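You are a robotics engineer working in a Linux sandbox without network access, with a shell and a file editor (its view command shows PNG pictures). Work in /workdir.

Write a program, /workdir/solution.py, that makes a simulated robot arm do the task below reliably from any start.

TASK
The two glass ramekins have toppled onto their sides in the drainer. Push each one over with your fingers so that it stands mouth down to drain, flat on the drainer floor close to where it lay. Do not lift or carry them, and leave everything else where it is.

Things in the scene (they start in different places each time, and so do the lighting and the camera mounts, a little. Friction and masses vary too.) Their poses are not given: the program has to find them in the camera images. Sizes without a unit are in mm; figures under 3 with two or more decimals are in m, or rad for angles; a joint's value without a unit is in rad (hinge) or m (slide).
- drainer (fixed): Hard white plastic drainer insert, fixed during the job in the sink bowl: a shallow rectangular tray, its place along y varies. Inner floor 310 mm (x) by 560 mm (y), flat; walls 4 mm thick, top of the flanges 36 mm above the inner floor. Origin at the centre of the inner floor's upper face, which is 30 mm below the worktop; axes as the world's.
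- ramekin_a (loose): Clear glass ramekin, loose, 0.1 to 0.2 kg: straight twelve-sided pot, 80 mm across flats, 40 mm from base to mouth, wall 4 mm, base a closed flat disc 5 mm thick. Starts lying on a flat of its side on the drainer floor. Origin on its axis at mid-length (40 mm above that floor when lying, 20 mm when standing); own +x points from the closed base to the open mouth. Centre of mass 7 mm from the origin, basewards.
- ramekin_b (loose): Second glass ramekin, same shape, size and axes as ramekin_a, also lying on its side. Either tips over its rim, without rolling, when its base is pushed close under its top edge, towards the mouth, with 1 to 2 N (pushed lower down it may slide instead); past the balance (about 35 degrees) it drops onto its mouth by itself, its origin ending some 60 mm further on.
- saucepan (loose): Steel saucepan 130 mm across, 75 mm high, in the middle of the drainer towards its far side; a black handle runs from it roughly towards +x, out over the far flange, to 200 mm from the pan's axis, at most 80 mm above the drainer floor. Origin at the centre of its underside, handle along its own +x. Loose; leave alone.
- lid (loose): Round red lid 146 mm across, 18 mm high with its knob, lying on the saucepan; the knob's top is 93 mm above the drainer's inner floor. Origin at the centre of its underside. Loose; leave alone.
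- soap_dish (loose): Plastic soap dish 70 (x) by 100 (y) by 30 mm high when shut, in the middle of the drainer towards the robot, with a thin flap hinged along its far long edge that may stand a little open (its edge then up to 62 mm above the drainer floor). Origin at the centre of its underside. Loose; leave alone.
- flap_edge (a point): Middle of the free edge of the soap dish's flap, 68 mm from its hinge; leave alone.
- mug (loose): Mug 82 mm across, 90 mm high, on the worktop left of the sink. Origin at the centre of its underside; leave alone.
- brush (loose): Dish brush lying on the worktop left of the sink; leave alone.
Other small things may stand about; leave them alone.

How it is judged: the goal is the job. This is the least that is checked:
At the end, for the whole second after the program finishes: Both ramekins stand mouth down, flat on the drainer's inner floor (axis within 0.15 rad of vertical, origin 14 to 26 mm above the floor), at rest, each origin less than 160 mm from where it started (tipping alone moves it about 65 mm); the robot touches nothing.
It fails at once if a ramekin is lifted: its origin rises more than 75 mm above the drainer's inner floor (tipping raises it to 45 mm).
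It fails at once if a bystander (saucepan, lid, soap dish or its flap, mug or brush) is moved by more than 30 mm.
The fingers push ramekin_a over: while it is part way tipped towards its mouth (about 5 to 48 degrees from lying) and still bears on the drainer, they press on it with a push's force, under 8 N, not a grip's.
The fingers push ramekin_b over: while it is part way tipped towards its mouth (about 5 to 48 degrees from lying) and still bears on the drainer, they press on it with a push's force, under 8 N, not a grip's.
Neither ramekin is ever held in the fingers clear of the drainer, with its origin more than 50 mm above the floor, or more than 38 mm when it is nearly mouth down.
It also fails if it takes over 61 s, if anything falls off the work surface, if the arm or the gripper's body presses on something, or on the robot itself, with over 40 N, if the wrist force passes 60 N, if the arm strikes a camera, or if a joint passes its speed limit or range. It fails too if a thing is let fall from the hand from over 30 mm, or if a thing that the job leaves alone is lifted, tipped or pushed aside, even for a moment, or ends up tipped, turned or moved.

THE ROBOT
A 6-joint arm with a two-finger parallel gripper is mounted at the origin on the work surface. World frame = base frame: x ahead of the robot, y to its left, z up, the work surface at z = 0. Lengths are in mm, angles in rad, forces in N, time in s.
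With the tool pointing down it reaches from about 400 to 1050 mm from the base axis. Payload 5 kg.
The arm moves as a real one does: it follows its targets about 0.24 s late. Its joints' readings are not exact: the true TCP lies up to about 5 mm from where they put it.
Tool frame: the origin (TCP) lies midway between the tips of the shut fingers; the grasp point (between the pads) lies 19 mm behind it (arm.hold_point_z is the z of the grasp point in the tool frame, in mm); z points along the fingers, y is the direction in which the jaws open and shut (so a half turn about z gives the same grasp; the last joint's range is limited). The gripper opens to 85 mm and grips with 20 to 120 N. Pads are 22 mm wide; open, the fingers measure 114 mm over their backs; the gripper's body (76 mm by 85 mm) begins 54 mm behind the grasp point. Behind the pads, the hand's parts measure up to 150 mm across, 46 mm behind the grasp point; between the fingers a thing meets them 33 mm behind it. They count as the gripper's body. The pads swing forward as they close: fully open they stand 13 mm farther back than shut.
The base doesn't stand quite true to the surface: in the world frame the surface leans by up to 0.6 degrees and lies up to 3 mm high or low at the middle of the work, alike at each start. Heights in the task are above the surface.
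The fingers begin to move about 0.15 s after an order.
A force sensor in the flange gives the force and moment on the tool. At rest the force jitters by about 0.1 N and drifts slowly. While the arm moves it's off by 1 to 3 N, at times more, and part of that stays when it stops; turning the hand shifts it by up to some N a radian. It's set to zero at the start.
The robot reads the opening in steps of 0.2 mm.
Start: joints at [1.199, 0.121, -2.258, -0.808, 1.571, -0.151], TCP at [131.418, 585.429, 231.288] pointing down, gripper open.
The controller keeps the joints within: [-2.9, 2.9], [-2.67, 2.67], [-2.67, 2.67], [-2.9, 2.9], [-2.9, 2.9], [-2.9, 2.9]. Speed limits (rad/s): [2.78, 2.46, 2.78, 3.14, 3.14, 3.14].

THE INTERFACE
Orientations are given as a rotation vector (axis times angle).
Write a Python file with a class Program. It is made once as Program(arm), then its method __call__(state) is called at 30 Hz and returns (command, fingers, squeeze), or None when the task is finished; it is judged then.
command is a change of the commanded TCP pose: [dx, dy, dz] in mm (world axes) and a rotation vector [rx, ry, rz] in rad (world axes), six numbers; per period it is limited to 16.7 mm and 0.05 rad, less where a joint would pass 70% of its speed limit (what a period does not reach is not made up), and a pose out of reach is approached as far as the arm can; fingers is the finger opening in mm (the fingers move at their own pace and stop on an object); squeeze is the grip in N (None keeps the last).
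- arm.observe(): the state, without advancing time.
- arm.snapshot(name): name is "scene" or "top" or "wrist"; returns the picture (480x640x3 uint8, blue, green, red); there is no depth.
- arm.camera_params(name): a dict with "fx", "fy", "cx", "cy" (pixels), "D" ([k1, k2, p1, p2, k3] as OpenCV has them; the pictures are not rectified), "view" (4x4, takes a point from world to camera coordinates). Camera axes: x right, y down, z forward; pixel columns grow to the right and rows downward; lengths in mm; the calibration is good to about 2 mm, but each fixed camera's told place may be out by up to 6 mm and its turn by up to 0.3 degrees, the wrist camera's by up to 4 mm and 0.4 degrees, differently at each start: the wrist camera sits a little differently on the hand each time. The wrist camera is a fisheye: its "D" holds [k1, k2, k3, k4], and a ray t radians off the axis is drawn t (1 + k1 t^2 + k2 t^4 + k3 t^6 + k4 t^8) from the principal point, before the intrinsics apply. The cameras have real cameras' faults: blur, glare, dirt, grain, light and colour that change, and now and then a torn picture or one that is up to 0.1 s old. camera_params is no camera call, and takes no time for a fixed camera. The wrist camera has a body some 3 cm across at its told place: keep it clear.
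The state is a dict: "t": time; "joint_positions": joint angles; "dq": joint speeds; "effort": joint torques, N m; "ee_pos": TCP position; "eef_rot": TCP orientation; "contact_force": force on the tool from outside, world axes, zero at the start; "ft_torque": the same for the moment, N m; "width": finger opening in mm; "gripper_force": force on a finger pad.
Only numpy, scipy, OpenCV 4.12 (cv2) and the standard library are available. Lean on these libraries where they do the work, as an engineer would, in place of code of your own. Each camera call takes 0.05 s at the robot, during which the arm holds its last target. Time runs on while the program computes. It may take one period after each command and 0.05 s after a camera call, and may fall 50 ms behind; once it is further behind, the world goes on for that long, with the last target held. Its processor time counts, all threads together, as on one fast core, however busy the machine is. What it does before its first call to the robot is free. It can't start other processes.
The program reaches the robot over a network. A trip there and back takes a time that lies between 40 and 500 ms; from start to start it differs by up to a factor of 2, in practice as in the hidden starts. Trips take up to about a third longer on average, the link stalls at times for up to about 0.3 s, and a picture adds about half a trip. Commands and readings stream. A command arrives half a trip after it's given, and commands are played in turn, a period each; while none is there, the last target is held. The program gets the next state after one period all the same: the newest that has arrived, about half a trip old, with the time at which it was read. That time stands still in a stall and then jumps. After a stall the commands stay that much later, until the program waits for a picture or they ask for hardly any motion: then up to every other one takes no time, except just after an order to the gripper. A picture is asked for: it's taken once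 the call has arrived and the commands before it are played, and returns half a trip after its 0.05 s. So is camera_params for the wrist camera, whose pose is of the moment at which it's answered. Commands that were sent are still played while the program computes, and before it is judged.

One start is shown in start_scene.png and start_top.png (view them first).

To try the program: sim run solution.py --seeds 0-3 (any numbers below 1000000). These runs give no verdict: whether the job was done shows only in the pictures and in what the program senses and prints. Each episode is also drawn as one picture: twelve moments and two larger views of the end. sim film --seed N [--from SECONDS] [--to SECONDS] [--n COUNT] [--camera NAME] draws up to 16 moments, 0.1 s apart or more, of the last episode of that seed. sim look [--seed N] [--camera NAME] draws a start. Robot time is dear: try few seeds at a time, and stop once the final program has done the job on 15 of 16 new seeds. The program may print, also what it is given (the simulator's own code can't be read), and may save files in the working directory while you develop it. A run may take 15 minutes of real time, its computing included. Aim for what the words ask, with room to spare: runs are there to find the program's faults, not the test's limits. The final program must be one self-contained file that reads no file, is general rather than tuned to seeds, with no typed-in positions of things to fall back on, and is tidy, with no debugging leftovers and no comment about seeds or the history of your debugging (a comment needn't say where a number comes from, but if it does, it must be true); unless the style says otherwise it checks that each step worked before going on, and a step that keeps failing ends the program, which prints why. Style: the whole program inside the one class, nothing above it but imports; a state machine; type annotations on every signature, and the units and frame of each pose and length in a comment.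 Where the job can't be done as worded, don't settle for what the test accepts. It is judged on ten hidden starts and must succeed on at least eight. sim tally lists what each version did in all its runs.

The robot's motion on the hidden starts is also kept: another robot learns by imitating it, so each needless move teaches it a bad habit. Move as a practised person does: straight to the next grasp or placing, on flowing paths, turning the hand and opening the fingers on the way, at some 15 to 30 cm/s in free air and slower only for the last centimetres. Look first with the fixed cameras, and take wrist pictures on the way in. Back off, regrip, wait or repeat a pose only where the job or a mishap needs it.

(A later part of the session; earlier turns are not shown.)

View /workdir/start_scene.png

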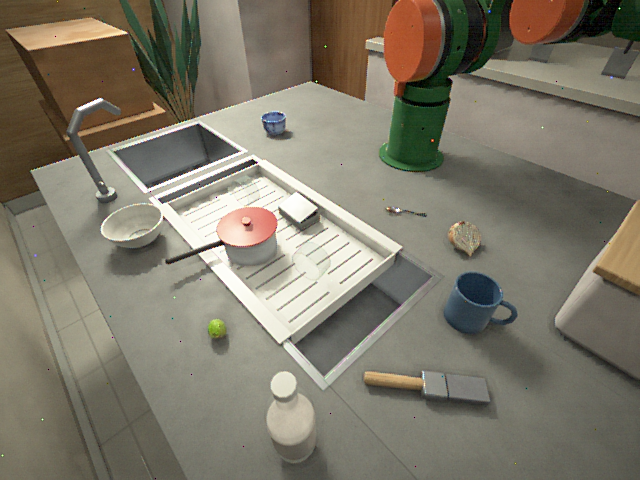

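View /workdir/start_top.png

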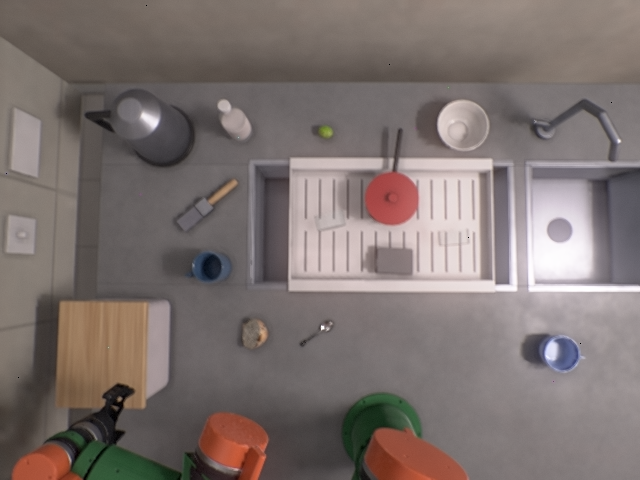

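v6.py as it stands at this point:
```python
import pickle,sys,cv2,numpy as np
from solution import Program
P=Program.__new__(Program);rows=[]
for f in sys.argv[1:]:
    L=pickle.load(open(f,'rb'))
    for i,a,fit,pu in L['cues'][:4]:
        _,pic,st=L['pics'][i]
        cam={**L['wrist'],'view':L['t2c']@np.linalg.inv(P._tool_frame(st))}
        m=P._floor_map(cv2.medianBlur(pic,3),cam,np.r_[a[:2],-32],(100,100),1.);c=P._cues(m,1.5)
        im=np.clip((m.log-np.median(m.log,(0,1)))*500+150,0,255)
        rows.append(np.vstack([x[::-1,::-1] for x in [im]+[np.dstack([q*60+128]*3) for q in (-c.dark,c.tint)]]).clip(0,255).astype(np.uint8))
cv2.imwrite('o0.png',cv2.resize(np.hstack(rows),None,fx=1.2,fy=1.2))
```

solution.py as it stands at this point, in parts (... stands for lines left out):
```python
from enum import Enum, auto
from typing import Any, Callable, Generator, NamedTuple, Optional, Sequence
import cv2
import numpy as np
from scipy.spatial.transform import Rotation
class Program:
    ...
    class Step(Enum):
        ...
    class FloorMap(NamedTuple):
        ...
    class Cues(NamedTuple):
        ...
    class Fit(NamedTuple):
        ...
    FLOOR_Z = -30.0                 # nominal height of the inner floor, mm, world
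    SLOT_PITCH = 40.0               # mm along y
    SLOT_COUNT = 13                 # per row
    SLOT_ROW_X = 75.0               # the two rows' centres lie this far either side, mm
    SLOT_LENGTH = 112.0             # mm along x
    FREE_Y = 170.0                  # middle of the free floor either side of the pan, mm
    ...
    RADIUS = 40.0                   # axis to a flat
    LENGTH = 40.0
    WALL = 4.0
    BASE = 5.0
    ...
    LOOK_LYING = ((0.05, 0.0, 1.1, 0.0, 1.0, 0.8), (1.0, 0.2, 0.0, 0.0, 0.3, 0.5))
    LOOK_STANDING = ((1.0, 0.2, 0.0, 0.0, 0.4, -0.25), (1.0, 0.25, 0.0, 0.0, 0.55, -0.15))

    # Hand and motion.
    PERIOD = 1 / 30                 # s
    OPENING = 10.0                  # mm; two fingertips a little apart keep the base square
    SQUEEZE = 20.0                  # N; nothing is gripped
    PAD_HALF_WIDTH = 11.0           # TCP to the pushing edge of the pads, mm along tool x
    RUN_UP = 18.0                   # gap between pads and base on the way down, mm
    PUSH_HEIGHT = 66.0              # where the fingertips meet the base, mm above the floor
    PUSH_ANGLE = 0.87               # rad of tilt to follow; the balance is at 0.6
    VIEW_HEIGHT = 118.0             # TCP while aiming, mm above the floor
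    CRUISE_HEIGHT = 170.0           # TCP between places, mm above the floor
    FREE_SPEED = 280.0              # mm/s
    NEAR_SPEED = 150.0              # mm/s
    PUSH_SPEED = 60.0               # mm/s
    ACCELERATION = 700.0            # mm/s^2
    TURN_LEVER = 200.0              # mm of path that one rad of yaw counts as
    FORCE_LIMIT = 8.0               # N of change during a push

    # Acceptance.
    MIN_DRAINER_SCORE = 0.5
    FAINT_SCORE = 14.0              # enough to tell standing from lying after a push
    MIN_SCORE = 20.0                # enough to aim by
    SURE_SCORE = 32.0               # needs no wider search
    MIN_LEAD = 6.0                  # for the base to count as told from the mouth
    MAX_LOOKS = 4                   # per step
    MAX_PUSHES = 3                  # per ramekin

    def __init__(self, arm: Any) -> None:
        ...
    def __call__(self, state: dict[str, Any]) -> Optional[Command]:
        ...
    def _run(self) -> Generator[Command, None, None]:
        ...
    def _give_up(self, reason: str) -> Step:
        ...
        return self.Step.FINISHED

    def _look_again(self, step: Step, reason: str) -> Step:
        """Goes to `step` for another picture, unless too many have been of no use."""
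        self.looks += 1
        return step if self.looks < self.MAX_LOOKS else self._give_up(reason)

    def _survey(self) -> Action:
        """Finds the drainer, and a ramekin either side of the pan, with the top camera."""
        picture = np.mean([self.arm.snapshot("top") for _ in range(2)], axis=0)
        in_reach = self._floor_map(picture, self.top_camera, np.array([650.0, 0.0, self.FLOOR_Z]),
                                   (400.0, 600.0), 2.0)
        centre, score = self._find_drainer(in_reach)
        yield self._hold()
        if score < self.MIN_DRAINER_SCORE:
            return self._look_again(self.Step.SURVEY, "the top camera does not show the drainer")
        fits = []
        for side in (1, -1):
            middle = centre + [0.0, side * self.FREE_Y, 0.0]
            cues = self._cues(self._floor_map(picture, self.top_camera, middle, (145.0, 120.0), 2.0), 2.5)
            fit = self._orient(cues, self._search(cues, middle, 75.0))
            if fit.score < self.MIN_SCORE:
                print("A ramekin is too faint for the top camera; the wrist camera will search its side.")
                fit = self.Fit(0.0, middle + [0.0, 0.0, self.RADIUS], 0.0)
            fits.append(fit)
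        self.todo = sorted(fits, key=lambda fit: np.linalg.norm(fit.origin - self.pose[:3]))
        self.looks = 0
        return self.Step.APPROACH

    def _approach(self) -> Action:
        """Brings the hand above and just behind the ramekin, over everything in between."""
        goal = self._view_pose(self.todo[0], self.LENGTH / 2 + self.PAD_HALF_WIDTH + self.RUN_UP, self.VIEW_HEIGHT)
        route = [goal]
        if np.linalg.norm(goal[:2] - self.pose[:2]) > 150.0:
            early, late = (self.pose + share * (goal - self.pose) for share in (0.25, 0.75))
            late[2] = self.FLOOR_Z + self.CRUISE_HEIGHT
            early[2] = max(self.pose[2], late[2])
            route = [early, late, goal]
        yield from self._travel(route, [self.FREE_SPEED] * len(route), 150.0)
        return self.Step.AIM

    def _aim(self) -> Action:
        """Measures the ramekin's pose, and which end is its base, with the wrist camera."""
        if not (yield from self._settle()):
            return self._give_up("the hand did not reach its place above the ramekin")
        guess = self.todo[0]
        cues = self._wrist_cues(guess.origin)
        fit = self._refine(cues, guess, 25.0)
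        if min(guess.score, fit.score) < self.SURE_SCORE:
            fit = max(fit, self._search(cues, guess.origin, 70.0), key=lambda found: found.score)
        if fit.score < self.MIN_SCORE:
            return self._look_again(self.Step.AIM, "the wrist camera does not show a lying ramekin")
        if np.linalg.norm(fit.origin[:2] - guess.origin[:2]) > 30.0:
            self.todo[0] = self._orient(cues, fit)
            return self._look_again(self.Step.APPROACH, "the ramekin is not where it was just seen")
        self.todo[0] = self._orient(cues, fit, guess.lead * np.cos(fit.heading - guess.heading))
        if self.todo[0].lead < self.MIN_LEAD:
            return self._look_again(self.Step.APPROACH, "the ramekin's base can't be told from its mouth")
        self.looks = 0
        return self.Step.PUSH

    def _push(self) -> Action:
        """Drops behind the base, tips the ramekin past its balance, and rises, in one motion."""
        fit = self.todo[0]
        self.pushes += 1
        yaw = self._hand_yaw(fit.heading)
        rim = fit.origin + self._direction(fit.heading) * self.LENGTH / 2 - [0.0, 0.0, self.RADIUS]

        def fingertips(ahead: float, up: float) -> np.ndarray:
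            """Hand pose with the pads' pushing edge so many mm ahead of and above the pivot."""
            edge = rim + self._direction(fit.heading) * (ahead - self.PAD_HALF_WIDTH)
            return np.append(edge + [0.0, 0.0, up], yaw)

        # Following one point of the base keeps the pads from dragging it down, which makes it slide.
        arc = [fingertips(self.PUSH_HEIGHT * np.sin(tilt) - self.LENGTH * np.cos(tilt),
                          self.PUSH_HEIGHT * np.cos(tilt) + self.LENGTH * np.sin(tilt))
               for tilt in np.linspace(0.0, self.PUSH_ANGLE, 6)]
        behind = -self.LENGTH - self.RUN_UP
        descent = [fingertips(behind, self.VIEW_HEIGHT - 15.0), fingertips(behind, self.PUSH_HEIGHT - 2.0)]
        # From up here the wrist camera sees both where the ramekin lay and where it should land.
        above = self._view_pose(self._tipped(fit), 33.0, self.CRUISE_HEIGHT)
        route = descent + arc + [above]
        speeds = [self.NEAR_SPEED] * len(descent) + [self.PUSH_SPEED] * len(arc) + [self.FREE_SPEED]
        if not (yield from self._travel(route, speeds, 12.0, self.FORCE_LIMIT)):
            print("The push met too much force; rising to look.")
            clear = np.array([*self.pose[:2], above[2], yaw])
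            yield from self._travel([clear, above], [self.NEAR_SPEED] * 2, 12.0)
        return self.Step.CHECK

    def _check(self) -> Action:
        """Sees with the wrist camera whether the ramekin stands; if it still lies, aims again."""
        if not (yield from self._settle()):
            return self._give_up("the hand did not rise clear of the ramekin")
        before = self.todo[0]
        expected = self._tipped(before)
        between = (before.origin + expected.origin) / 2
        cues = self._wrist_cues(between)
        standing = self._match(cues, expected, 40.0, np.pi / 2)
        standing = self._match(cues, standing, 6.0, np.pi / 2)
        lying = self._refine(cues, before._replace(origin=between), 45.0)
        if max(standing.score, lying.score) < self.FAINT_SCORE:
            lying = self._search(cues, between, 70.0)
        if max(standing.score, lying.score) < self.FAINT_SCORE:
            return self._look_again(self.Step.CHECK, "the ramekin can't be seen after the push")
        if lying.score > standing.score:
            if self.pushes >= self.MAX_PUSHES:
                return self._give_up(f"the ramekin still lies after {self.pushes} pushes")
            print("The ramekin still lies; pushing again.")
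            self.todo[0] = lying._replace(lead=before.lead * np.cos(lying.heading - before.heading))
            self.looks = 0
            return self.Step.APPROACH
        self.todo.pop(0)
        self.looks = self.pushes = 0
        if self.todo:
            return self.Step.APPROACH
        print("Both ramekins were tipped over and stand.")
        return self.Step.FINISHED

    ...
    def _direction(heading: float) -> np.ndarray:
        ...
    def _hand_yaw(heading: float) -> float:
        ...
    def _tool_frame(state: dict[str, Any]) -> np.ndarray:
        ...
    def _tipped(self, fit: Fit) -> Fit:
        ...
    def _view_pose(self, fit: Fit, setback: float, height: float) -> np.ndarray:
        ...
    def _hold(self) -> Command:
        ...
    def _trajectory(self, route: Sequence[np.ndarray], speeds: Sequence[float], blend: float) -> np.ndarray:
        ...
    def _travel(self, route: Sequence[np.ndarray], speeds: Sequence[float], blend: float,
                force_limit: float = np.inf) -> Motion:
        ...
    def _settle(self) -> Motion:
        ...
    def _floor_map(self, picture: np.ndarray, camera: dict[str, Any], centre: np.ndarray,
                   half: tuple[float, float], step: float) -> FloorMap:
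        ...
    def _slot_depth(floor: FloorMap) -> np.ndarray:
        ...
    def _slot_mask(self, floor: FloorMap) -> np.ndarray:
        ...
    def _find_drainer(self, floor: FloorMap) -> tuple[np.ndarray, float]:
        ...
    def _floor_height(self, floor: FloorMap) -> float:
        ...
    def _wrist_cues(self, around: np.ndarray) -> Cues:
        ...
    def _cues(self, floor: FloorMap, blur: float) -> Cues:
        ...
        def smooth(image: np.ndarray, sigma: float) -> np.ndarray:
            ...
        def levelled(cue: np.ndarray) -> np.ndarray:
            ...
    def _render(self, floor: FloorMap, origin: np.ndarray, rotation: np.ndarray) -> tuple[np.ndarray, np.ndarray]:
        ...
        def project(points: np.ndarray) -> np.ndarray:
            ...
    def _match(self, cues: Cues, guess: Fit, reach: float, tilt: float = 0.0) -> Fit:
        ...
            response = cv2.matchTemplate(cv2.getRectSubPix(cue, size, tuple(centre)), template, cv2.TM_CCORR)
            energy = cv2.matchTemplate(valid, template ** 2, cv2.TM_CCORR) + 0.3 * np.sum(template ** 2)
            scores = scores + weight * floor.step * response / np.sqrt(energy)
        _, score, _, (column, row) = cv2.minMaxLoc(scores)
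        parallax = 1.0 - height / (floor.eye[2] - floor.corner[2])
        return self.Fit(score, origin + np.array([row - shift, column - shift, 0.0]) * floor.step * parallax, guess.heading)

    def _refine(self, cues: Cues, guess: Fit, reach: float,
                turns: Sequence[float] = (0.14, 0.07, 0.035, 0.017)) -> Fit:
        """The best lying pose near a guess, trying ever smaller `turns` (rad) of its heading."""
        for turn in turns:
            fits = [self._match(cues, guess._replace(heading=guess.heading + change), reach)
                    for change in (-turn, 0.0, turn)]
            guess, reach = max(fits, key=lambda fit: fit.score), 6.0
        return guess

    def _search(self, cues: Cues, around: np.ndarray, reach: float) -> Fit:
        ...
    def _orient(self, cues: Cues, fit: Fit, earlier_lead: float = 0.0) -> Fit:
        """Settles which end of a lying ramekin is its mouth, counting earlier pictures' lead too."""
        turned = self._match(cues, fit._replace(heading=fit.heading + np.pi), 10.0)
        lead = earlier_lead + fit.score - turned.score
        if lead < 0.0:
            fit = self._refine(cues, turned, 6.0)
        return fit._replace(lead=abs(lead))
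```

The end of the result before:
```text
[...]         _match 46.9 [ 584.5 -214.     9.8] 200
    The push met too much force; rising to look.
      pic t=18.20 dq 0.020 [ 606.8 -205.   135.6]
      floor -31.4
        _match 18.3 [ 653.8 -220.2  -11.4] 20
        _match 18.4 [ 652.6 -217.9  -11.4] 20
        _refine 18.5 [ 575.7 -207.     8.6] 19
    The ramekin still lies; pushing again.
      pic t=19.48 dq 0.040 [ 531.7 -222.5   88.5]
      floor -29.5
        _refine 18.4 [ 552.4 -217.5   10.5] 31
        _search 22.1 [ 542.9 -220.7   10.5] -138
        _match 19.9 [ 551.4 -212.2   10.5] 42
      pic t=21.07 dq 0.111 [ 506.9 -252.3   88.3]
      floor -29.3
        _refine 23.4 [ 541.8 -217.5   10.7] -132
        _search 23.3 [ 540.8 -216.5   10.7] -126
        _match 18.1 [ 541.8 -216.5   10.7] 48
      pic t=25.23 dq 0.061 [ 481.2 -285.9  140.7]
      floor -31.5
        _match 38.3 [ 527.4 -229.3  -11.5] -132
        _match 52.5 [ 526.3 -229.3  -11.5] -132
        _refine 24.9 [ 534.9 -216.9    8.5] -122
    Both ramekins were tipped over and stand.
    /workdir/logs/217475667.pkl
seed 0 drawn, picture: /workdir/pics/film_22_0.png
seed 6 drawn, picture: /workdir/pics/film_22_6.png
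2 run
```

```bash
cd /workdir; python3 - <<'E'
import pickle,numpy as np
np.set_printoptions(precision=1,suppress=True,linewidth=200)
for f,a,b in (('217467723',14.8,16.6),('217475667',15.9,17.9)):
    T=np.array(pickle.load(open(f'logs/{f}.pkl','rb'))['traj']);print(T[(T[:,0]>a)&(T[:,0]<b)][::2,:10])
E
python3 v6.py logs/217467723.pkl; sim film --seed 0 --from 15.2 --to 16.7 --n 16 --camera wrist
```

```bash
cd /workdir; sed -i "s/\[:4\]:/[int(__import__('os').environ.get('A',0)):]:/" v6.py; A=4 python3 v6.py logs/217467723.pkl logs/217475667.pkl; ls -t pics | head -3
```

View /workdir/o0.png

```text
[[  14.8  527.5 -201.6   69.5    4.7   -4.6    0.6  528.1 -200.6   42.5]
 [  14.9  525.2 -200.7   61.3    4.8   -5.4   -0.7  531.8 -199.7   41.3]
 [  14.9  523.3 -199.7   53.3    4.5   -4.6   -0.6  535.6 -198.8   41.6]
 [  15.   523.3 -199.6   47.9    4.4   -5.    -0.7  539.5 -198.    42.3]
 [  15.1  525.1 -200.    44.8    4.3   -4.3   -0.   543.3 -197.1   43.2]
 [  15.2  528.3 -200.    43.5    4.    -4.6   -0.3  547.  -196.2   44.5]
 [  15.2  532.4 -199.7   43.6    5.    -4.8   -0.3  550.6 -195.4   46. ]
 [  15.3  536.5 -199.2   44.4    5.1   -4.7   -0.2  554.2 -194.6   47.4]
 [  15.3  540.2 -198.2   45.1    5.    -5.1   -0.3  557.9 -193.7   48.7]
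 [  15.4  543.9 -197.    45.5    5.3   -4.8    0.   561.7 -192.8   49.7]
 [  15.5  547.2 -196.    46.1    1.1   -5.7    6.7  565.5 -192.    50.6]
 [  15.6  550.4 -195.4   47.2    0.1   -6.5   10.3  565.5 -192.    52.2]
 [  15.6  554.2 -194.7   48.6    2.3   -5.7    9.5  565.5 -192.    56.8]
 [  15.7  558.  -194.    50.     3.4   -5.1    6.2  565.5 -192.    64.6]
 [  15.8  561.7 -193.1   51.4    4.9   -4.7    2.2  565.5 -192.    74.5]
 [  15.8  563.6 -192.4   52.4    4.8   -4.8   -0.4  565.5 -192.    84.5]
 [  15.9  563.8 -191.6   54.1    4.9   -4.4   -1.2  565.5 -192.    94.5]
 [  16.   564.2 -191.5   58.3    5.3   -4.4   -1.2  565.5 -192.   104.5]
 [  16.   564.8 -191.7   64.7    4.9   -5.    -0.9  565.5 -192.   114.5]
 [  16.1  565.6 -192.    75.3    5.5   -4.4   -0.4  565.5 -192.   124.5]
 [  16.1  566.3 -192.3   84.4    5.6   -4.7   -0.9  566.9 -191.6  134.3]
 [  16.2  566.8 -192.5   94.9    5.2   -4.9   -0.2  575.  -189.8  139.2]
 [  16.3  567.1 -192.6  105.2    5.    -5.    -0.6  584.7 -187.5  139.3]
 [  16.4  567.3 -192.6  115.2    5.2   -5.5    0.1  592.4 -185.8  139.3]
 [  16.4  567.6 -192.1  122.2    3.9   -5.4    0.   597.2 -184.7  139.3]
 [  16.5  571.3 -190.9  132.7    4.6   -4.8   -0.2  598.8 -184.3  139.3]
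 [  16.6  577.7 -189.9  139.1    4.3   -4.3    0.6  598.9 -184.3  139.3]]
[[  15.9  539.3 -233.6   80.7    1.8   -3.2    0.7  539.8 -231.3   45.3]
 [  16.   539.3 -233.2   72.7    2.5   -2.7    0.7  542.4 -230.4   42.5]
 [  16.1  538.4 -232.3   63.5    1.8   -2.8    0.4  546.  -229.    41.7]
 [  16.1  537.5 -231.4   55.1    1.6   -3.     0.6  549.7 -227.7   42.1]
 [  16.2  537.5 -230.6   48.9    1.9   -3.5   -0.1  553.4 -226.3   42.9]
 [  16.2  538.6 -230.    45.6    1.8   -3.1   -0.   557.1 -225.    43.9]
 [  16.3  542.1 -229.3   43.6    1.5   -3.    -0.5  560.6 -223.7   45.2]
 [  16.4  545.  -228.8   43.8    1.8   -3.1    0.   564.1 -222.5   46.8]
 [  16.5  550.3 -227.8   45.1    2.4   -2.8   -0.1  567.6 -221.2   48.2]
 [  16.5  553.6 -226.8   45.9    2.1   -3.     0.5  571.2 -219.9   49.4]
 [  16.6  557.  -225.4   46.3    2.2   -2.7   -0.4  574.8 -218.6   50.4]
 [  16.7  560.6 -223.8   47.    -3.1   -5.1   11.7  576.7 -217.9   51.3]
 [  16.7  563.7 -223.    48.    -4.1   -5.4   14.8  576.7 -217.9   54.3]
 [  16.8  567.4 -221.9   49.5   -2.6   -4.4   12.7  576.7 -217.9   60.6]
 [  16.9  570.9 -220.6   50.8    0.2   -3.2    6.2  576.7 -217.9   69.8]
 [  16.9  573.7 -219.5   51.8    1.4   -3.4    3.   576.7 -217.9   79.8]
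 [  17.   575.1 -218.3   53.1    2.1   -3.1   -0.6  576.7 -217.9   89.8]
 [  17.1  575.2 -217.7   54.7    1.8   -3.    -0.9  576.7 -217.9   99.8]
 [  17.1  575.2 -217.7   54.7    1.8   -3.    -0.9  576.7 -217.9  109.8]
 [  17.1  575.2 -217.7   54.7    1.8   -3.    -0.9  576.7 -217.9  119.8]
 [  17.3  577.6 -218.4   78.9    1.6   -2.3    0.1  576.8 -217.9  129.8]
 [  17.3  578.9 -219.    87.4    1.9   -2.4    0.1  581.2 -216.2  138.1]
 [  17.4  579.1 -219.1   92.1    2.3   -2.3    0.4  590.3 -212.9  139.8]
 [  17.4  578.3 -218.6   94.3    2.2   -2.7   -0.3  599.3 -209.6  139.8]
 [  17.5  576.3 -217.5   98.7    2.6   -3.    -1.3  605.7 -207.3  139.8]
 [  17.6  575.7 -217.2  103.4    2.6   -3.    -1.5  609.2 -206.1  139.8]
 [  17.7  576.  -216.8  115.5    1.4   -2.7   -1.2  609.9 -205.8  139.8]
 [  17.7  577.7 -216.1  123.9    1.7   -2.8    0.   609.9 -205.8  139.8]
 [  17.8  582.6 -214.8  132.6    1.6   -2.9    0.5  609.9 -205.8  139.8]
 [  17.9  590.  -213.1  138.5    2.3   -3.     0.9  609.9 -205.8  139.8]]
picture: /workdir/pics/part_1_0.png
```

```text
part_1_0.png
film_22_6.png
film_22_0.png
```

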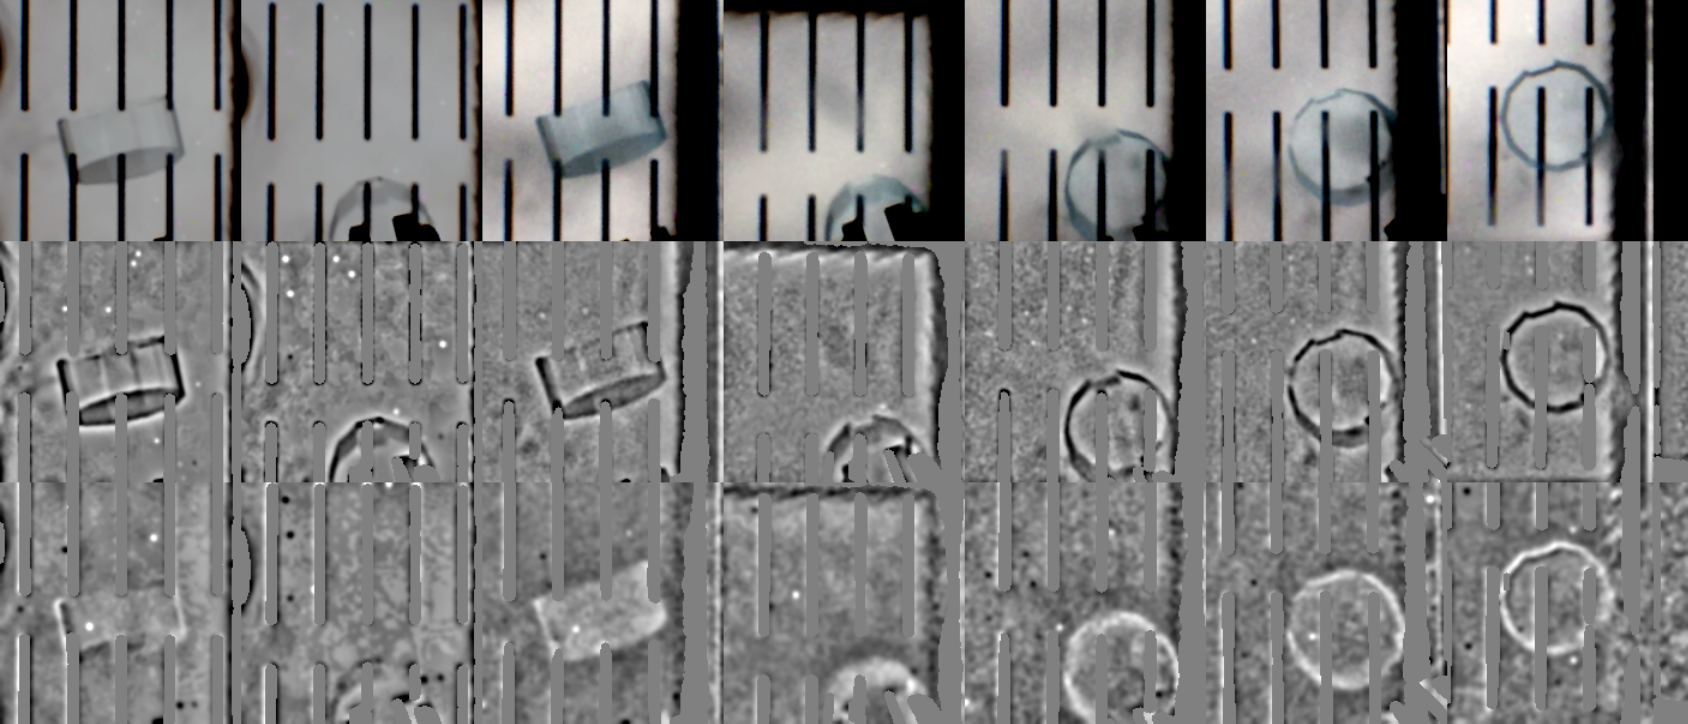

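```bash
cd /workdir; cat dev.py - > miss.py <<'E'
_P2=Program
class Program(_P2):
    def _push(s):
        s.PUSH_HEIGHT=(52. if len(s.todo)==2 else 46.) if s.pushes==0 else 60.
        return (yield from super()._push())
E
sim run miss.py --seeds 0,6,3 | grep -v "_search\|floor"
```

```text
seed 0: ran (14.09 s, 0.68 s of it while the program computed)
  peaks (forces smoothed over 0.04 s; joint_speed as a share of its limit): {'wrist_N': 1.7, 'joint_speed': 0.31}
  printed:
        _match 40.4 [597.2 167.1  10. ] 154
        _match 38.1 [ 575.9 -190.3   10. ] 192
      pic t=4.08 dq 0.018 [554.  188.5  90.2]
        _refine 39.2 [591.7 164.1   8.4] -28
        _match 26.1 [592.8 164.1   8.4] 152
      pic t=7.23 dq 0.062 [615.9 152.  137.5]
        _match 24.7 [644.7 138.2 -13.1] -28
        _match 24.6 [644.7 138.2 -13.1] -28
        _refine 14.5 [638.9 136.9   6.9] -22
      pic t=9.55 dq 0.053 [ 530.4 -198.4   90. ]
        _refine 49.3 [ 571.5 -189.3    9.1] 13
        _match 31.2 [ 571.5 -190.3    9.1] 193
      pic t=12.67 dq 0.074 [ 598.5 -183.3  138.9]
        _match 32.4 [ 631.1 -172.2  -13.5] 13
        _match 32.8 [ 630.  -173.4  -13.5] 13
        _refine 12.9 [ 630.2 -171.6    6.5] 0
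    Both ramekins were tipped over and stand.
    /workdir/logs/217529078.pkl
seed 6: ran (14.9 s, 0.97 s of it while the program computed)
  peaks (forces smoothed over 0.04 s; joint_speed as a share of its limit): {'wrist_N': 2.03, 'joint_speed': 0.26}
  printed:
        _match 33.3 [604.8 161.5  10. ] 170
        _match 29.7 [ 583.5 -217.1   10. ] 20
        _refine 29.8 [ 583.5 -217.1   10. ] 19
      pic t=4.28 dq 0.014 [557.3 170.1  90.2]
        _refine 43.5 [607.8 160.7   9.3] -11
        _match 34.4 [607.8 160.7   9.3] 169
      pic t=7.45 dq 0.053 [634.2 156.  137.8]
        _match 35.9 [663.1 152.8 -11.9] -11
        _match 34.1 [663.1 152.8 -11.9] -11
        _refine 15.2 [664.5 149.5   8.1] 1
      pic t=9.94 dq 0.029 [ 538.1 -231.3   90.6]
        _refine 63.0 [ 585.6 -215.    11.1] 20
        _match 47.7 [ 585.6 -215.    11.1] 200
      pic t=13.48 dq 0.063 [ 611.3 -205.8  140.1]
        _match 39.5 [ 638.5 -192.2  -12.7] 20
        _match 40.6 [ 638.5 -192.2  -12.7] 20
        _refine 19.6 [ 635.6 -196.     7.3] 24
    Both ramekins were tipped over and stand.
    /workdir/logs/217530212.pkl
seed 3: ran (13.98 s, 0.66 s of it while the program computed)
  peaks (forces smoothed over 0.04 s; joint_speed as a share of its limit): {'wrist_N': 1.82, 'joint_speed': 0.28}
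  printed:
        _match 53.3 [539.  135.8  10. ] 180
        _match 29.7 [ 579.7 -233.2   10. ] 162
      pic t=3.90 dq 0.012 [489.3 137.9  90.4]
        _refine 69.4 [536.9 137.9   8.9] 0
        _match 50.9 [538.  139.    8.9] 180
      pic t=7.01 dq 0.087 [564.8 138.5 139.1]
        _match 46.5 [596.9 139.1 -12.2] 0
        _match 46.4 [596.9 139.1 -12.2] 0
        _refine 23.4 [594.2 142.3   7.8] -7
      pic t=9.37 dq 0.014 [ 543.6 -219.8   91. ]
        _refine 77.3 [ 589.4 -230.7    9.8] -19
        _match 51.1 [ 590.4 -230.7    9.8] 161
      pic t=12.56 dq 0.059 [ 615.2 -239.3  138.8]
        _match 43.4 [ 646.1 -248.   -12.7] -19
        _match 43.3 [ 646.1 -248.   -12.7] -19
        _refine 23.3 [ 642.8 -251.4    7.3] -5
    Both ramekins were tipped over and stand.
    /workdir/logs/217529443.pkl
seed 0 drawn, picture: /workdir/pics/film_25_0.png
seed 3 drawn, picture: /workdir/pics/film_25_3.png
seed 6 drawn, picture: /workdir/pics/film_25_6.png
3 run
```

```bash
cd /workdir; python3 - <<'E'
s=open('solution.py').read()
def rep(a,b):
    global s
    assert s.count(a)==1,a
    s=s.replace(a,b)
def block(a,b,new):
    global s
    i=s.index(a);j=s.index(b,i);s=s[:i]+new+s[j:]
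rep("""    PUSH_HEIGHT = 66.0              # where the fingertips meet the base, mm above the floor
""","""    PUSH_HEIGHT = 60.0              # tips on the base, mm above the floor; on its top edge they would jam
""")
rep("FORCE_LIMIT = 8.0 ","FORCE_LIMIT = 6.0 ")
rep("FAINT_SCORE = 14.0","FAINT_SCORE = 15.0")
rep("""    def _survey(self)""","""    def _push_again(self, reason: str) -> Step:
        \"\"\"Starts over on the ramekin in hand, unless it has been pushed too often.\"\"\"
        if self.pushes >= self.MAX_PUSHES:
            return self._give_up(f"{reason} after {self.pushes} pushes")
        print(f"Aiming again: {reason}.")
        self.looks = 0
        return self.Step.APPROACH

    def _survey(self)""")
rep("""        if fit.score < self.MIN_SCORE:
            return self._look_again(self.Step.AIM, "the wrist""","""        if self.pushes and self._standing(cues, guess, 70.0).score > max(fit.score, self.MIN_SCORE):
            return self._give_up("the ramekin fell over after a failed push and may be mouth up")
        if fit.score < self.MIN_SCORE:
            return self._look_again(self.Step.AIM, "the wrist""")
block("        if not (yield from self._travel(route, speeds, 12.0","    def _check","""        if (yield from self._travel(route, speeds, 12.0, self.FORCE_LIMIT)):
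            return self.Step.CHECK
        clear = np.array([*self.pose[:2], rim[2] + self.VIEW_HEIGHT, yaw])
        yield from self._travel([clear], [self.NEAR_SPEED], 0.0)
        return self._push_again("the fingers met too much force")

""")
block("        standing = self._match(cues, expected","        lying = self._refine","        standing = self._standing(cues, expected, 25.0)\n")
block("            if self.pushes >= self.MAX_PUSHES:\n                return self._give_up(f\"the ramekin still","        self.todo.pop","""            self.todo[0] = lying._replace(lead=before.lead * np.cos(lying.heading - before.heading))
            return self._push_again("the ramekin still lies")
""")
rep("""    def _refine(self""","""    def _standing(self, cues: Cues, guess: Fit, reach: float) -> Fit:
        \"\"\"The best mouth-down pose within `reach` mm of a guess; drawn twice, as the view changes with the place.\"\"\"
        return self._match(cues, self._match(cues, guess, reach, np.pi / 2), 6.0, np.pi / 2)

    def _refine(self""")
rep("""        goal = self._view_pose(self.todo[0], self.LENGTH / 2 + self.PAD_HALF_WIDTH + self.RUN_UP, self.VIEW_HEIGHT)
""","""        setback = self.LENGTH / 2 + self.PAD_HALF_WIDTH + self.RUN_UP
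        goal = self._view_pose(self.todo[0], setback, self.VIEW_HEIGHT)
""")
open('solution.py','w').write(s)
E
sed -i "s/    def _match(s,\*a).*/    def _standing(s,*a): return s._w('_standing',*a)\n    def _orient(s,*a):\n        s.depth+=1; f=_Base._orient(s,*a); s.depth-=1; print('    lead %.1f'%f.lead); return f/" devtail.py
cat solution.py devtail.py > dev.py; mkdir -p old; mv logs/* old/; sim run dev.py --seeds 100-107 | grep -v "pic t\|printed"
```

```text
seed 100: ran (14.42 s, 0.65 s of it while the program computed)
  peaks (forces smoothed over 0.04 s; joint_speed as a share of its limit): {'wrist_N': 1.48, 'joint_speed': 0.23}
        _search 51.1 [604.8 185.7  10. ] 22
        lead 19.0
        _search 59.4 [ 583.5 -185.3   10. ] -12
        lead 29.3
      floor -32.0
        _refine 54.3 [604.8 195.2   8. ] 20
        lead 34.0
      floor -35.8
        _standing 42.2 [656.5 220.4 -15.8] 20
        _refine 26.3 [654.8 220.8   4.2] 11
      floor -31.6
        _refine 69.6 [ 583.5 -176.8    8.4] -13
        lead 48.0
      floor -35.0
        _standing 38.6 [ 639.6 -186.7  -15. ] -13
        _refine 22.4 [ 634.6 -185.7    5. ] -11
    Both ramekins were tipped over and stand.
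    /workdir/logs/217560894.pkl
seed 101: ran (14.33 s, 0.63 s of it while the program computed)
  peaks (forces smoothed over 0.04 s; joint_speed as a share of its limit): {'wrist_N': 1.11, 'joint_speed': 0.25}
        _search 56.2 [554.5 177.1  10. ] 10
        lead 19.3
        _search 51.2 [ 608.7 -209.3   10. ] -8
        lead 26.0
      floor -32.4
        _refine 60.5 [552.4 176.    7.6] 10
        lead 38.6
      floor -32.8
        _standing 49.5 [608.  189.9 -12.8] 10
        _refine 29.3 [607.  186.7   7.2] 12
      floor -34.7
        _refine 60.1 [ 605.5 -207.2    5.3] -7
        lead 45.3
      floor -37.8
        _standing 36.8 [ 665.  -213.4  -17.8] -7
        _refine 22.7 [ 661.5 -215.2    2.2] 4
    Both ramekins were tipped over and stand.
    /workdir/logs/217561634.pkl
seed 102: ran (15.07 s, 0.63 s of it while the program computed)
  peaks (forces smoothed over 0.04 s; joint_speed as a share of its limit): {'wrist_N': 1.04, 'joint_speed': 0.23}
        _search 73.5 [589.5 191.8  10. ] -8
        lead 25.4
        _search 54.9 [ 614.7 -177.2   10. ] 4
        lead 21.7
      floor -36.6
        _refine 69.6 [586.4 188.6   3.4] -9
        lead 45.4
      floor -39.1
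        _standing 37.4 [643.3 180.4 -19.1] -9
        _refine 23.7 [641.1 177.4   0.9] -3
      floor -37.7
        _refine 59.5 [ 610.4 -175.1    2.3] 4
        lead 38.5
      floor -39.2
        _standing 32.7 [ 669.1 -168.6  -19.2] 4
        _refine 18.2 [ 668.7 -171.9    0.8] 19
    Both ramekins were tipped over and stand.
    /workdir/logs/217562407.pkl
seed 103: ran (15.72 s, 1.01 s of it while the program computed)
  peaks (forces smoothed over 0.04 s; joint_speed as a share of its limit): {'wrist_N': 1.04, 'joint_speed': 0.23}
        _search 47.5 [599.  130.5  10. ] 8
        lead 27.4
        _search 26.1 [ 546.8 -211.5   10. ] -170
        lead 7.8
      floor -32.8
        _refine 64.4 [596.9 119.8   7.2] 8
        lead 46.9
      floor -35.9
        _standing 45.6 [654.  130.5 -15.9] 8
        _refine 31.2 [651.7 128.4   4.1] 15
      floor -32.0
        _refine 44.8 [ 582.9 -220.     8. ] -172
        _search 81.5 [ 585.  -218.9    8. ] 12
        lead 21.7
      floor -32.9
        _refine 81.1 [ 585.  -217.8    7.1] 13
        lead 45.2
      floor -33.0
        _standing 50.2 [ 642.3 -203.2  -13. ] 13
        _refine 27.4 [ 641.5 -200.2    7. ] -2
    Both ramekins were tipped over and stand.
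    /workdir/logs/217563570.pkl
seed 104: ran (13.88 s, 0.63 s of it while the program computed)
  peaks (forces smoothed over 0.04 s; joint_speed as a share of its limit): {'wrist_N': 1.38, 'joint_speed': 0.24}
        _search 60.2 [554.3 217.4  10. ] -4
        lead 15.9
        _search 60.5 [ 577.5 -134.2   10. ] 4
        lead 18.8
      floor -31.3
        _refine 64.2 [557.5 217.4   8.7] -5
        lead 34.4
      floor -33.3
        _standing 55.0 [614.9 212.2 -13.3] -5
        _refine 29.0 [612.5 210.4   6.7] 0
      floor -30.9
        _refine 68.4 [ 579.7 -134.2    9.1] 2
        lead 43.5
      floor -34.7
        _standing 39.4 [ 637.3 -129.8  -14.7] 2
        _refine 24.1 [ 633.7 -128.8    5.3] -2
    Both ramekins were tipped over and stand.
    /workdir/logs/217574774.pkl
seed 105: ran (14.12 s, 0.66 s of it while the program computed)
  peaks (forces smoothed over 0.04 s; joint_speed as a share of its limit): {'wrist_N': 1.57, 'joint_speed': 0.24}
        _search 64.5 [566.3 240.3  10. ] 14
        lead 23.1
        _search 52.7 [ 583.7 -113.3   10. ] 2
        lead 29.0
      floor -32.0
        _refine 67.3 [563.1 230.7   8. ] 13
        lead 43.9
      floor -34.5
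        _standing 42.3 [618.  245.4 -14.5] 13
        _refine 30.5 [615.2 241.8   5.5] 16
      floor -30.9
        _refine 77.5 [ 580.5 -119.6    9.1] 2
        lead 51.7
      floor -37.4
        _standing 45.2 [ 634.6 -114.   -17.4] 2
        _refine 24.0 [ 634.5 -113.1    2.6] -11
    Both ramekins were tipped over and stand.
    /workdir/logs/217575976.pkl
seed 106: ran (14.39 s, 0.7 s of it while the program computed)
  peaks (forces smoothed over 0.04 s; joint_speed as a share of its limit): {'wrist_N': 1.36, 'joint_speed': 0.23}
        _search 58.3 [606.8  92.4  10. ] -16
        lead 25.5
        _search 55.8 [ 554.5 -263.1   10. ] -24
        lead 21.2
      floor -30.9
        _refine 65.9 [606.8  97.7   9.1] -17
        lead 47.1
      floor -31.9
        _standing 57.5 [661.8  81.3 -11.9] -17
        _refine 30.8 [659.5  83.4   8.1] -22
      floor -30.2
        _refine 70.5 [ 556.6 -261.     9.8] -24
        lead 39.0
      floor -31.8
        _standing 59.2 [ 609.1 -281.9  -11.8] -24
        _refine 28.6 [ 607.  -283.     8.2] -22
    Both ramekins were tipped over and stand.
    /workdir/logs/217576903.pkl
seed 107: ran (14.35 s, 0.66 s of it while the program computed)
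  peaks (forces smoothed over 0.04 s; joint_speed as a share of its limit): {'wrist_N': 1.12, 'joint_speed': 0.33}
        _search 62.0 [568.  148.5  10. ] -14
        lead 22.3
        _search 46.9 [ 540.9 -172.2   10. ] 26
        lead 1.9
      floor -33.0
        _refine 48.0 [568.  153.8   7. ] -20
        lead 37.5
      floor -35.3
        _standing 32.2 [624.4 137.9 -15.3] -20
        _refine 23.8 [621.3 136.9   4.7] -32
      floor -33.3
        _refine 74.0 [ 544.1 -164.8    6.7] 27
        lead 18.5
      floor -36.5
        _standing 61.6 [ 595.2 -134.   -16.5] 27
        _refine 33.8 [ 593.8 -136.9    3.5] 30
    Both ramekins were tipped over and stand.
    /workdir/logs/217578071.pkl
seed 100 drawn, picture: /workdir/pics/film_33_100.png
seed 101 drawn, picture: /workdir/pics/film_33_101.png
seed 102 drawn, picture: /workdir/pics/film_33_102.png
seed 103 drawn, picture: /workdir/pics/film_33_103.png
seed 104 drawn, picture: /workdir/pics/film_33_104.png
seed 105 drawn, picture: /workdir/pics/film_33_105.png
seed 106 drawn, picture: /workdir/pics/film_33_106.png
seed 107 drawn, picture: /workdir/pics/film_33_107.png
8 run
```

```bash
cd /workdir; python3 - <<'E'
s=open('solution.py').read()
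def rep(a,b):
    global s
    assert s.count(a)==1,a
    s=s.replace(a,b)
def block(a,b,new):
    global s
    i=s.index(a);j=s.index(b,i);s=s[:i]+new+s[j:]
rep("""        turned = self._match(cues, fit._replace(heading=fit.heading + np.pi), 10.0)
""","""        # The rivals: turned end for end on the spot, and mirrored in the base, its plainest feature.
        rivals = [self.Fit(0.0, fit.origin - self._direction(fit.heading) * back, fit.heading + np.pi)
                  for back in (0.0, self.LENGTH)]
        turned = max((self._match(cues, rival, 10.0) for rival in rivals), key=lambda found: found.score)
""")
block("        if np.linalg.norm(fit.origin[:2] - guess","        self.looks = 0\n        return self.Step.PUSH","""        # Earlier pictures, taken from farther off, count half.
        self.todo[0] = fit = self._orient(cues, fit, 0.5 * guess.lead * np.cos(fit.heading - guess.heading))
        if np.linalg.norm(fit.origin[:2] - guess.origin[:2]) > 30.0:
            return self._look_again(self.Step.APPROACH, "the ramekin is not where it was just seen")
        if fit.lead < self.MIN_LEAD:
            return self._look_again(self.Step.APPROACH, "the ramekin's base can't be told from its mouth")
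""")
rep("# Earlier pictures, taken from farther off, count half.","# What earlier pictures said of its ends counts half.")
open('solution.py','w').write(s)
E
cat > off2.py <<'E'
import pickle,sys,cv2,numpy as np,glob
from solution import Program
np.set_printoptions(precision=1,suppress=True,linewidth=200)
P=Program.__new__(Program);ims=[]
for f in sorted(glob.glob('logs/*'))+sorted(glob.glob('old/*'))[:8]:
    L=pickle.load(open(f,'rb'))
    pic=np.mean([p for n,p,_ in L['pics'] if n=='top'][:2],0)
    ctr,sc=P._find_drainer(P._floor_map(pic,L['top'],np.array([650,0,-30.]),(400,600),2.));o=f[-13:-4]+' %.2f'%sc
    for side in (1,-1):
        m=ctr+[0,side*170,0];c=P._cues(P._floor_map(pic,L['top'],m,(145,120),2.),2.5);g=P._orient(c,P._search(c,m,75))
        o+=' | %.0f lead %.0f %s %.0f'%(g.score,g.lead,(g.origin-ctr)[:2],(np.degrees(g.heading)+180)%360-180)
        if '563570' in f or '578071' in f: ims.append(np.vstack([x[::-1,::-1] for x in [(c.floor.log-np.median(c.floor.log,(0,1)))*500+150]+[np.dstack([q*60+128]*3) for q in (-c.dark,c.tint)]]).clip(0,255).astype(np.uint8))
    for i,a,fit,pu in L['cues']:
        if pu: continue
        _,pic,st=L['pics'][i];pic=cv2.medianBlur(pic,3);F=P.Fit(**fit)
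        cam={**L['wrist'],'view':L['t2c']@np.linalg.inv(P._tool_frame(st))}
        z=P._floor_height(P._floor_map(pic,cam,np.r_[a[:2],-30],(110,110),1.))
        c=P._cues(P._floor_map(pic,cam,np.r_[a[:2],z],(120,110),1.25),1.5)
        g=P._orient(c,P._refine(c,F,25))
        w=P._orient(c,P._refine(c,P.Fit(0,g.origin-40*P._direction(g.heading),g.heading+np.pi),25))
        o+=' || %.0f/%.0f mirr %.0f err %.0f'%(g.score,g.lead,w.lead*np.cos(w.heading-g.heading),np.linalg.norm(w.origin-g.origin))
    print(o)
cv2.imwrite('o0.png',cv2.resize(np.hstack(ims),None,fx=2.5,fy=2.5))
E
python3 off2.py
```

View /workdir/o0.png

```text
217560894 0.82 | 51 lead 19 [ 36.8 179.7] 22 | 59 lead 29 [  15.5 -191.3] -12 || 54/15 mirr 3 err 1 || 70/19 mirr 4 err 1
217561634 0.81 | 56 lead 19 [-15.5 197.1] 10 | 51 lead 26 [  38.7 -189.3] -8 || 61/19 mirr 48 err 0 || 60/19 mirr 46 err 0
217562407 0.80 | 74 lead 25 [ 13.5 175.8] -8 | 55 lead 22 [  38.7 -193.2] 4 || 70/20 mirr 30 err 0 || 60/17 mirr 43 err 0
217563570 0.74 | 48 lead 18 [ 29.  156.5] 8 | 26 lead 2 [ -23.2 -185.5] -170 || 64/19 mirr 50 err 0 || 82/20 mirr 64 err 0 || 81/23 mirr 1 err 1
217574774 0.81 | 60 lead 16 [ -9.7 187.4] -4 | 61 lead 19 [  13.5 -164.2] 4 || 64/18 mirr 49 err 0 || 68/25 mirr 53 err 1
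217575976 0.80 | 64 lead 23 [ -7.7 162.3] 14 | 53 lead 22 [   9.7 -191.3] 2 || 67/21 mirr 21 err 1 || 78/23 mirr 60 err 0
217576903 0.79 | 58 lead 25 [ 36.8 158.4] -16 | 56 lead 21 [ -15.5 -197.1] -24 || 66/22 mirr -3 err 17 || 71/18 mirr 9 err 1
217578071 0.80 | 62 lead 22 [  0.  156.5] -14 | 47 lead 2 [ -27.1 -164.2] 26 || 48/15 mirr 6 err 1 || 74/17 mirr 57 err 1
217230844 0.80 | 60 lead 20 [ 25.1 195.1] -26 | 49 lead 11 [   3.9 -160.3] 12 || 38/13 mirr 2 err 0
217232507 0.82 | 48 lead 4 [-21.3 171.9] 0 | 54 lead 20 [   1.9 -199. ] -4 || 45/8 mirr 9 err 1 || 58/17 mirr 41 err 0
217311034 0.81 | 68 lead 15 [-31.  175.8] 0 | 62 lead 33 [  19.4 -197.1] -18 || 69/19 mirr -2 err 69 || 78/24 mirr 32 err 0
217311890 0.79 | 58 lead 22 [  9.7 187.4] -20 | 52 lead 24 [ -17.4 -171.9] -24 || 69/18 mirr 16 err 0 || 74/23 mirr 59 err 0
217312008 0.80 | 47 lead 9 [-34.8 171.9] -26 | 45 lead 15 [ -36.8 -156.5] -14 || 48/15 mirr 31 err 1 || 51/18 mirr 32 err 0
217312528 0.76 | 70 lead 25 [ 11.6 170. ] -2 | 57 lead 25 [  29.  -173.9] -16 || 77/21 mirr 23 err 1 || 83/22 mirr 35 err 0
217326131 0.83 | 49 lead 15 [ 38.7 181.6] -10 | 30 lead 0 [  15.5 -195.1] 19 || 44/9 mirr 2 err 0 || 64/15 mirr 13 err 0
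217326384 0.80 | 65 lead 19 [-17.4 193.2] -12 | 55 lead 15 [  23.2 -179.7] 18 || 68/19 mirr 28 err 0 || 82/24 mirr 5 err 0
```

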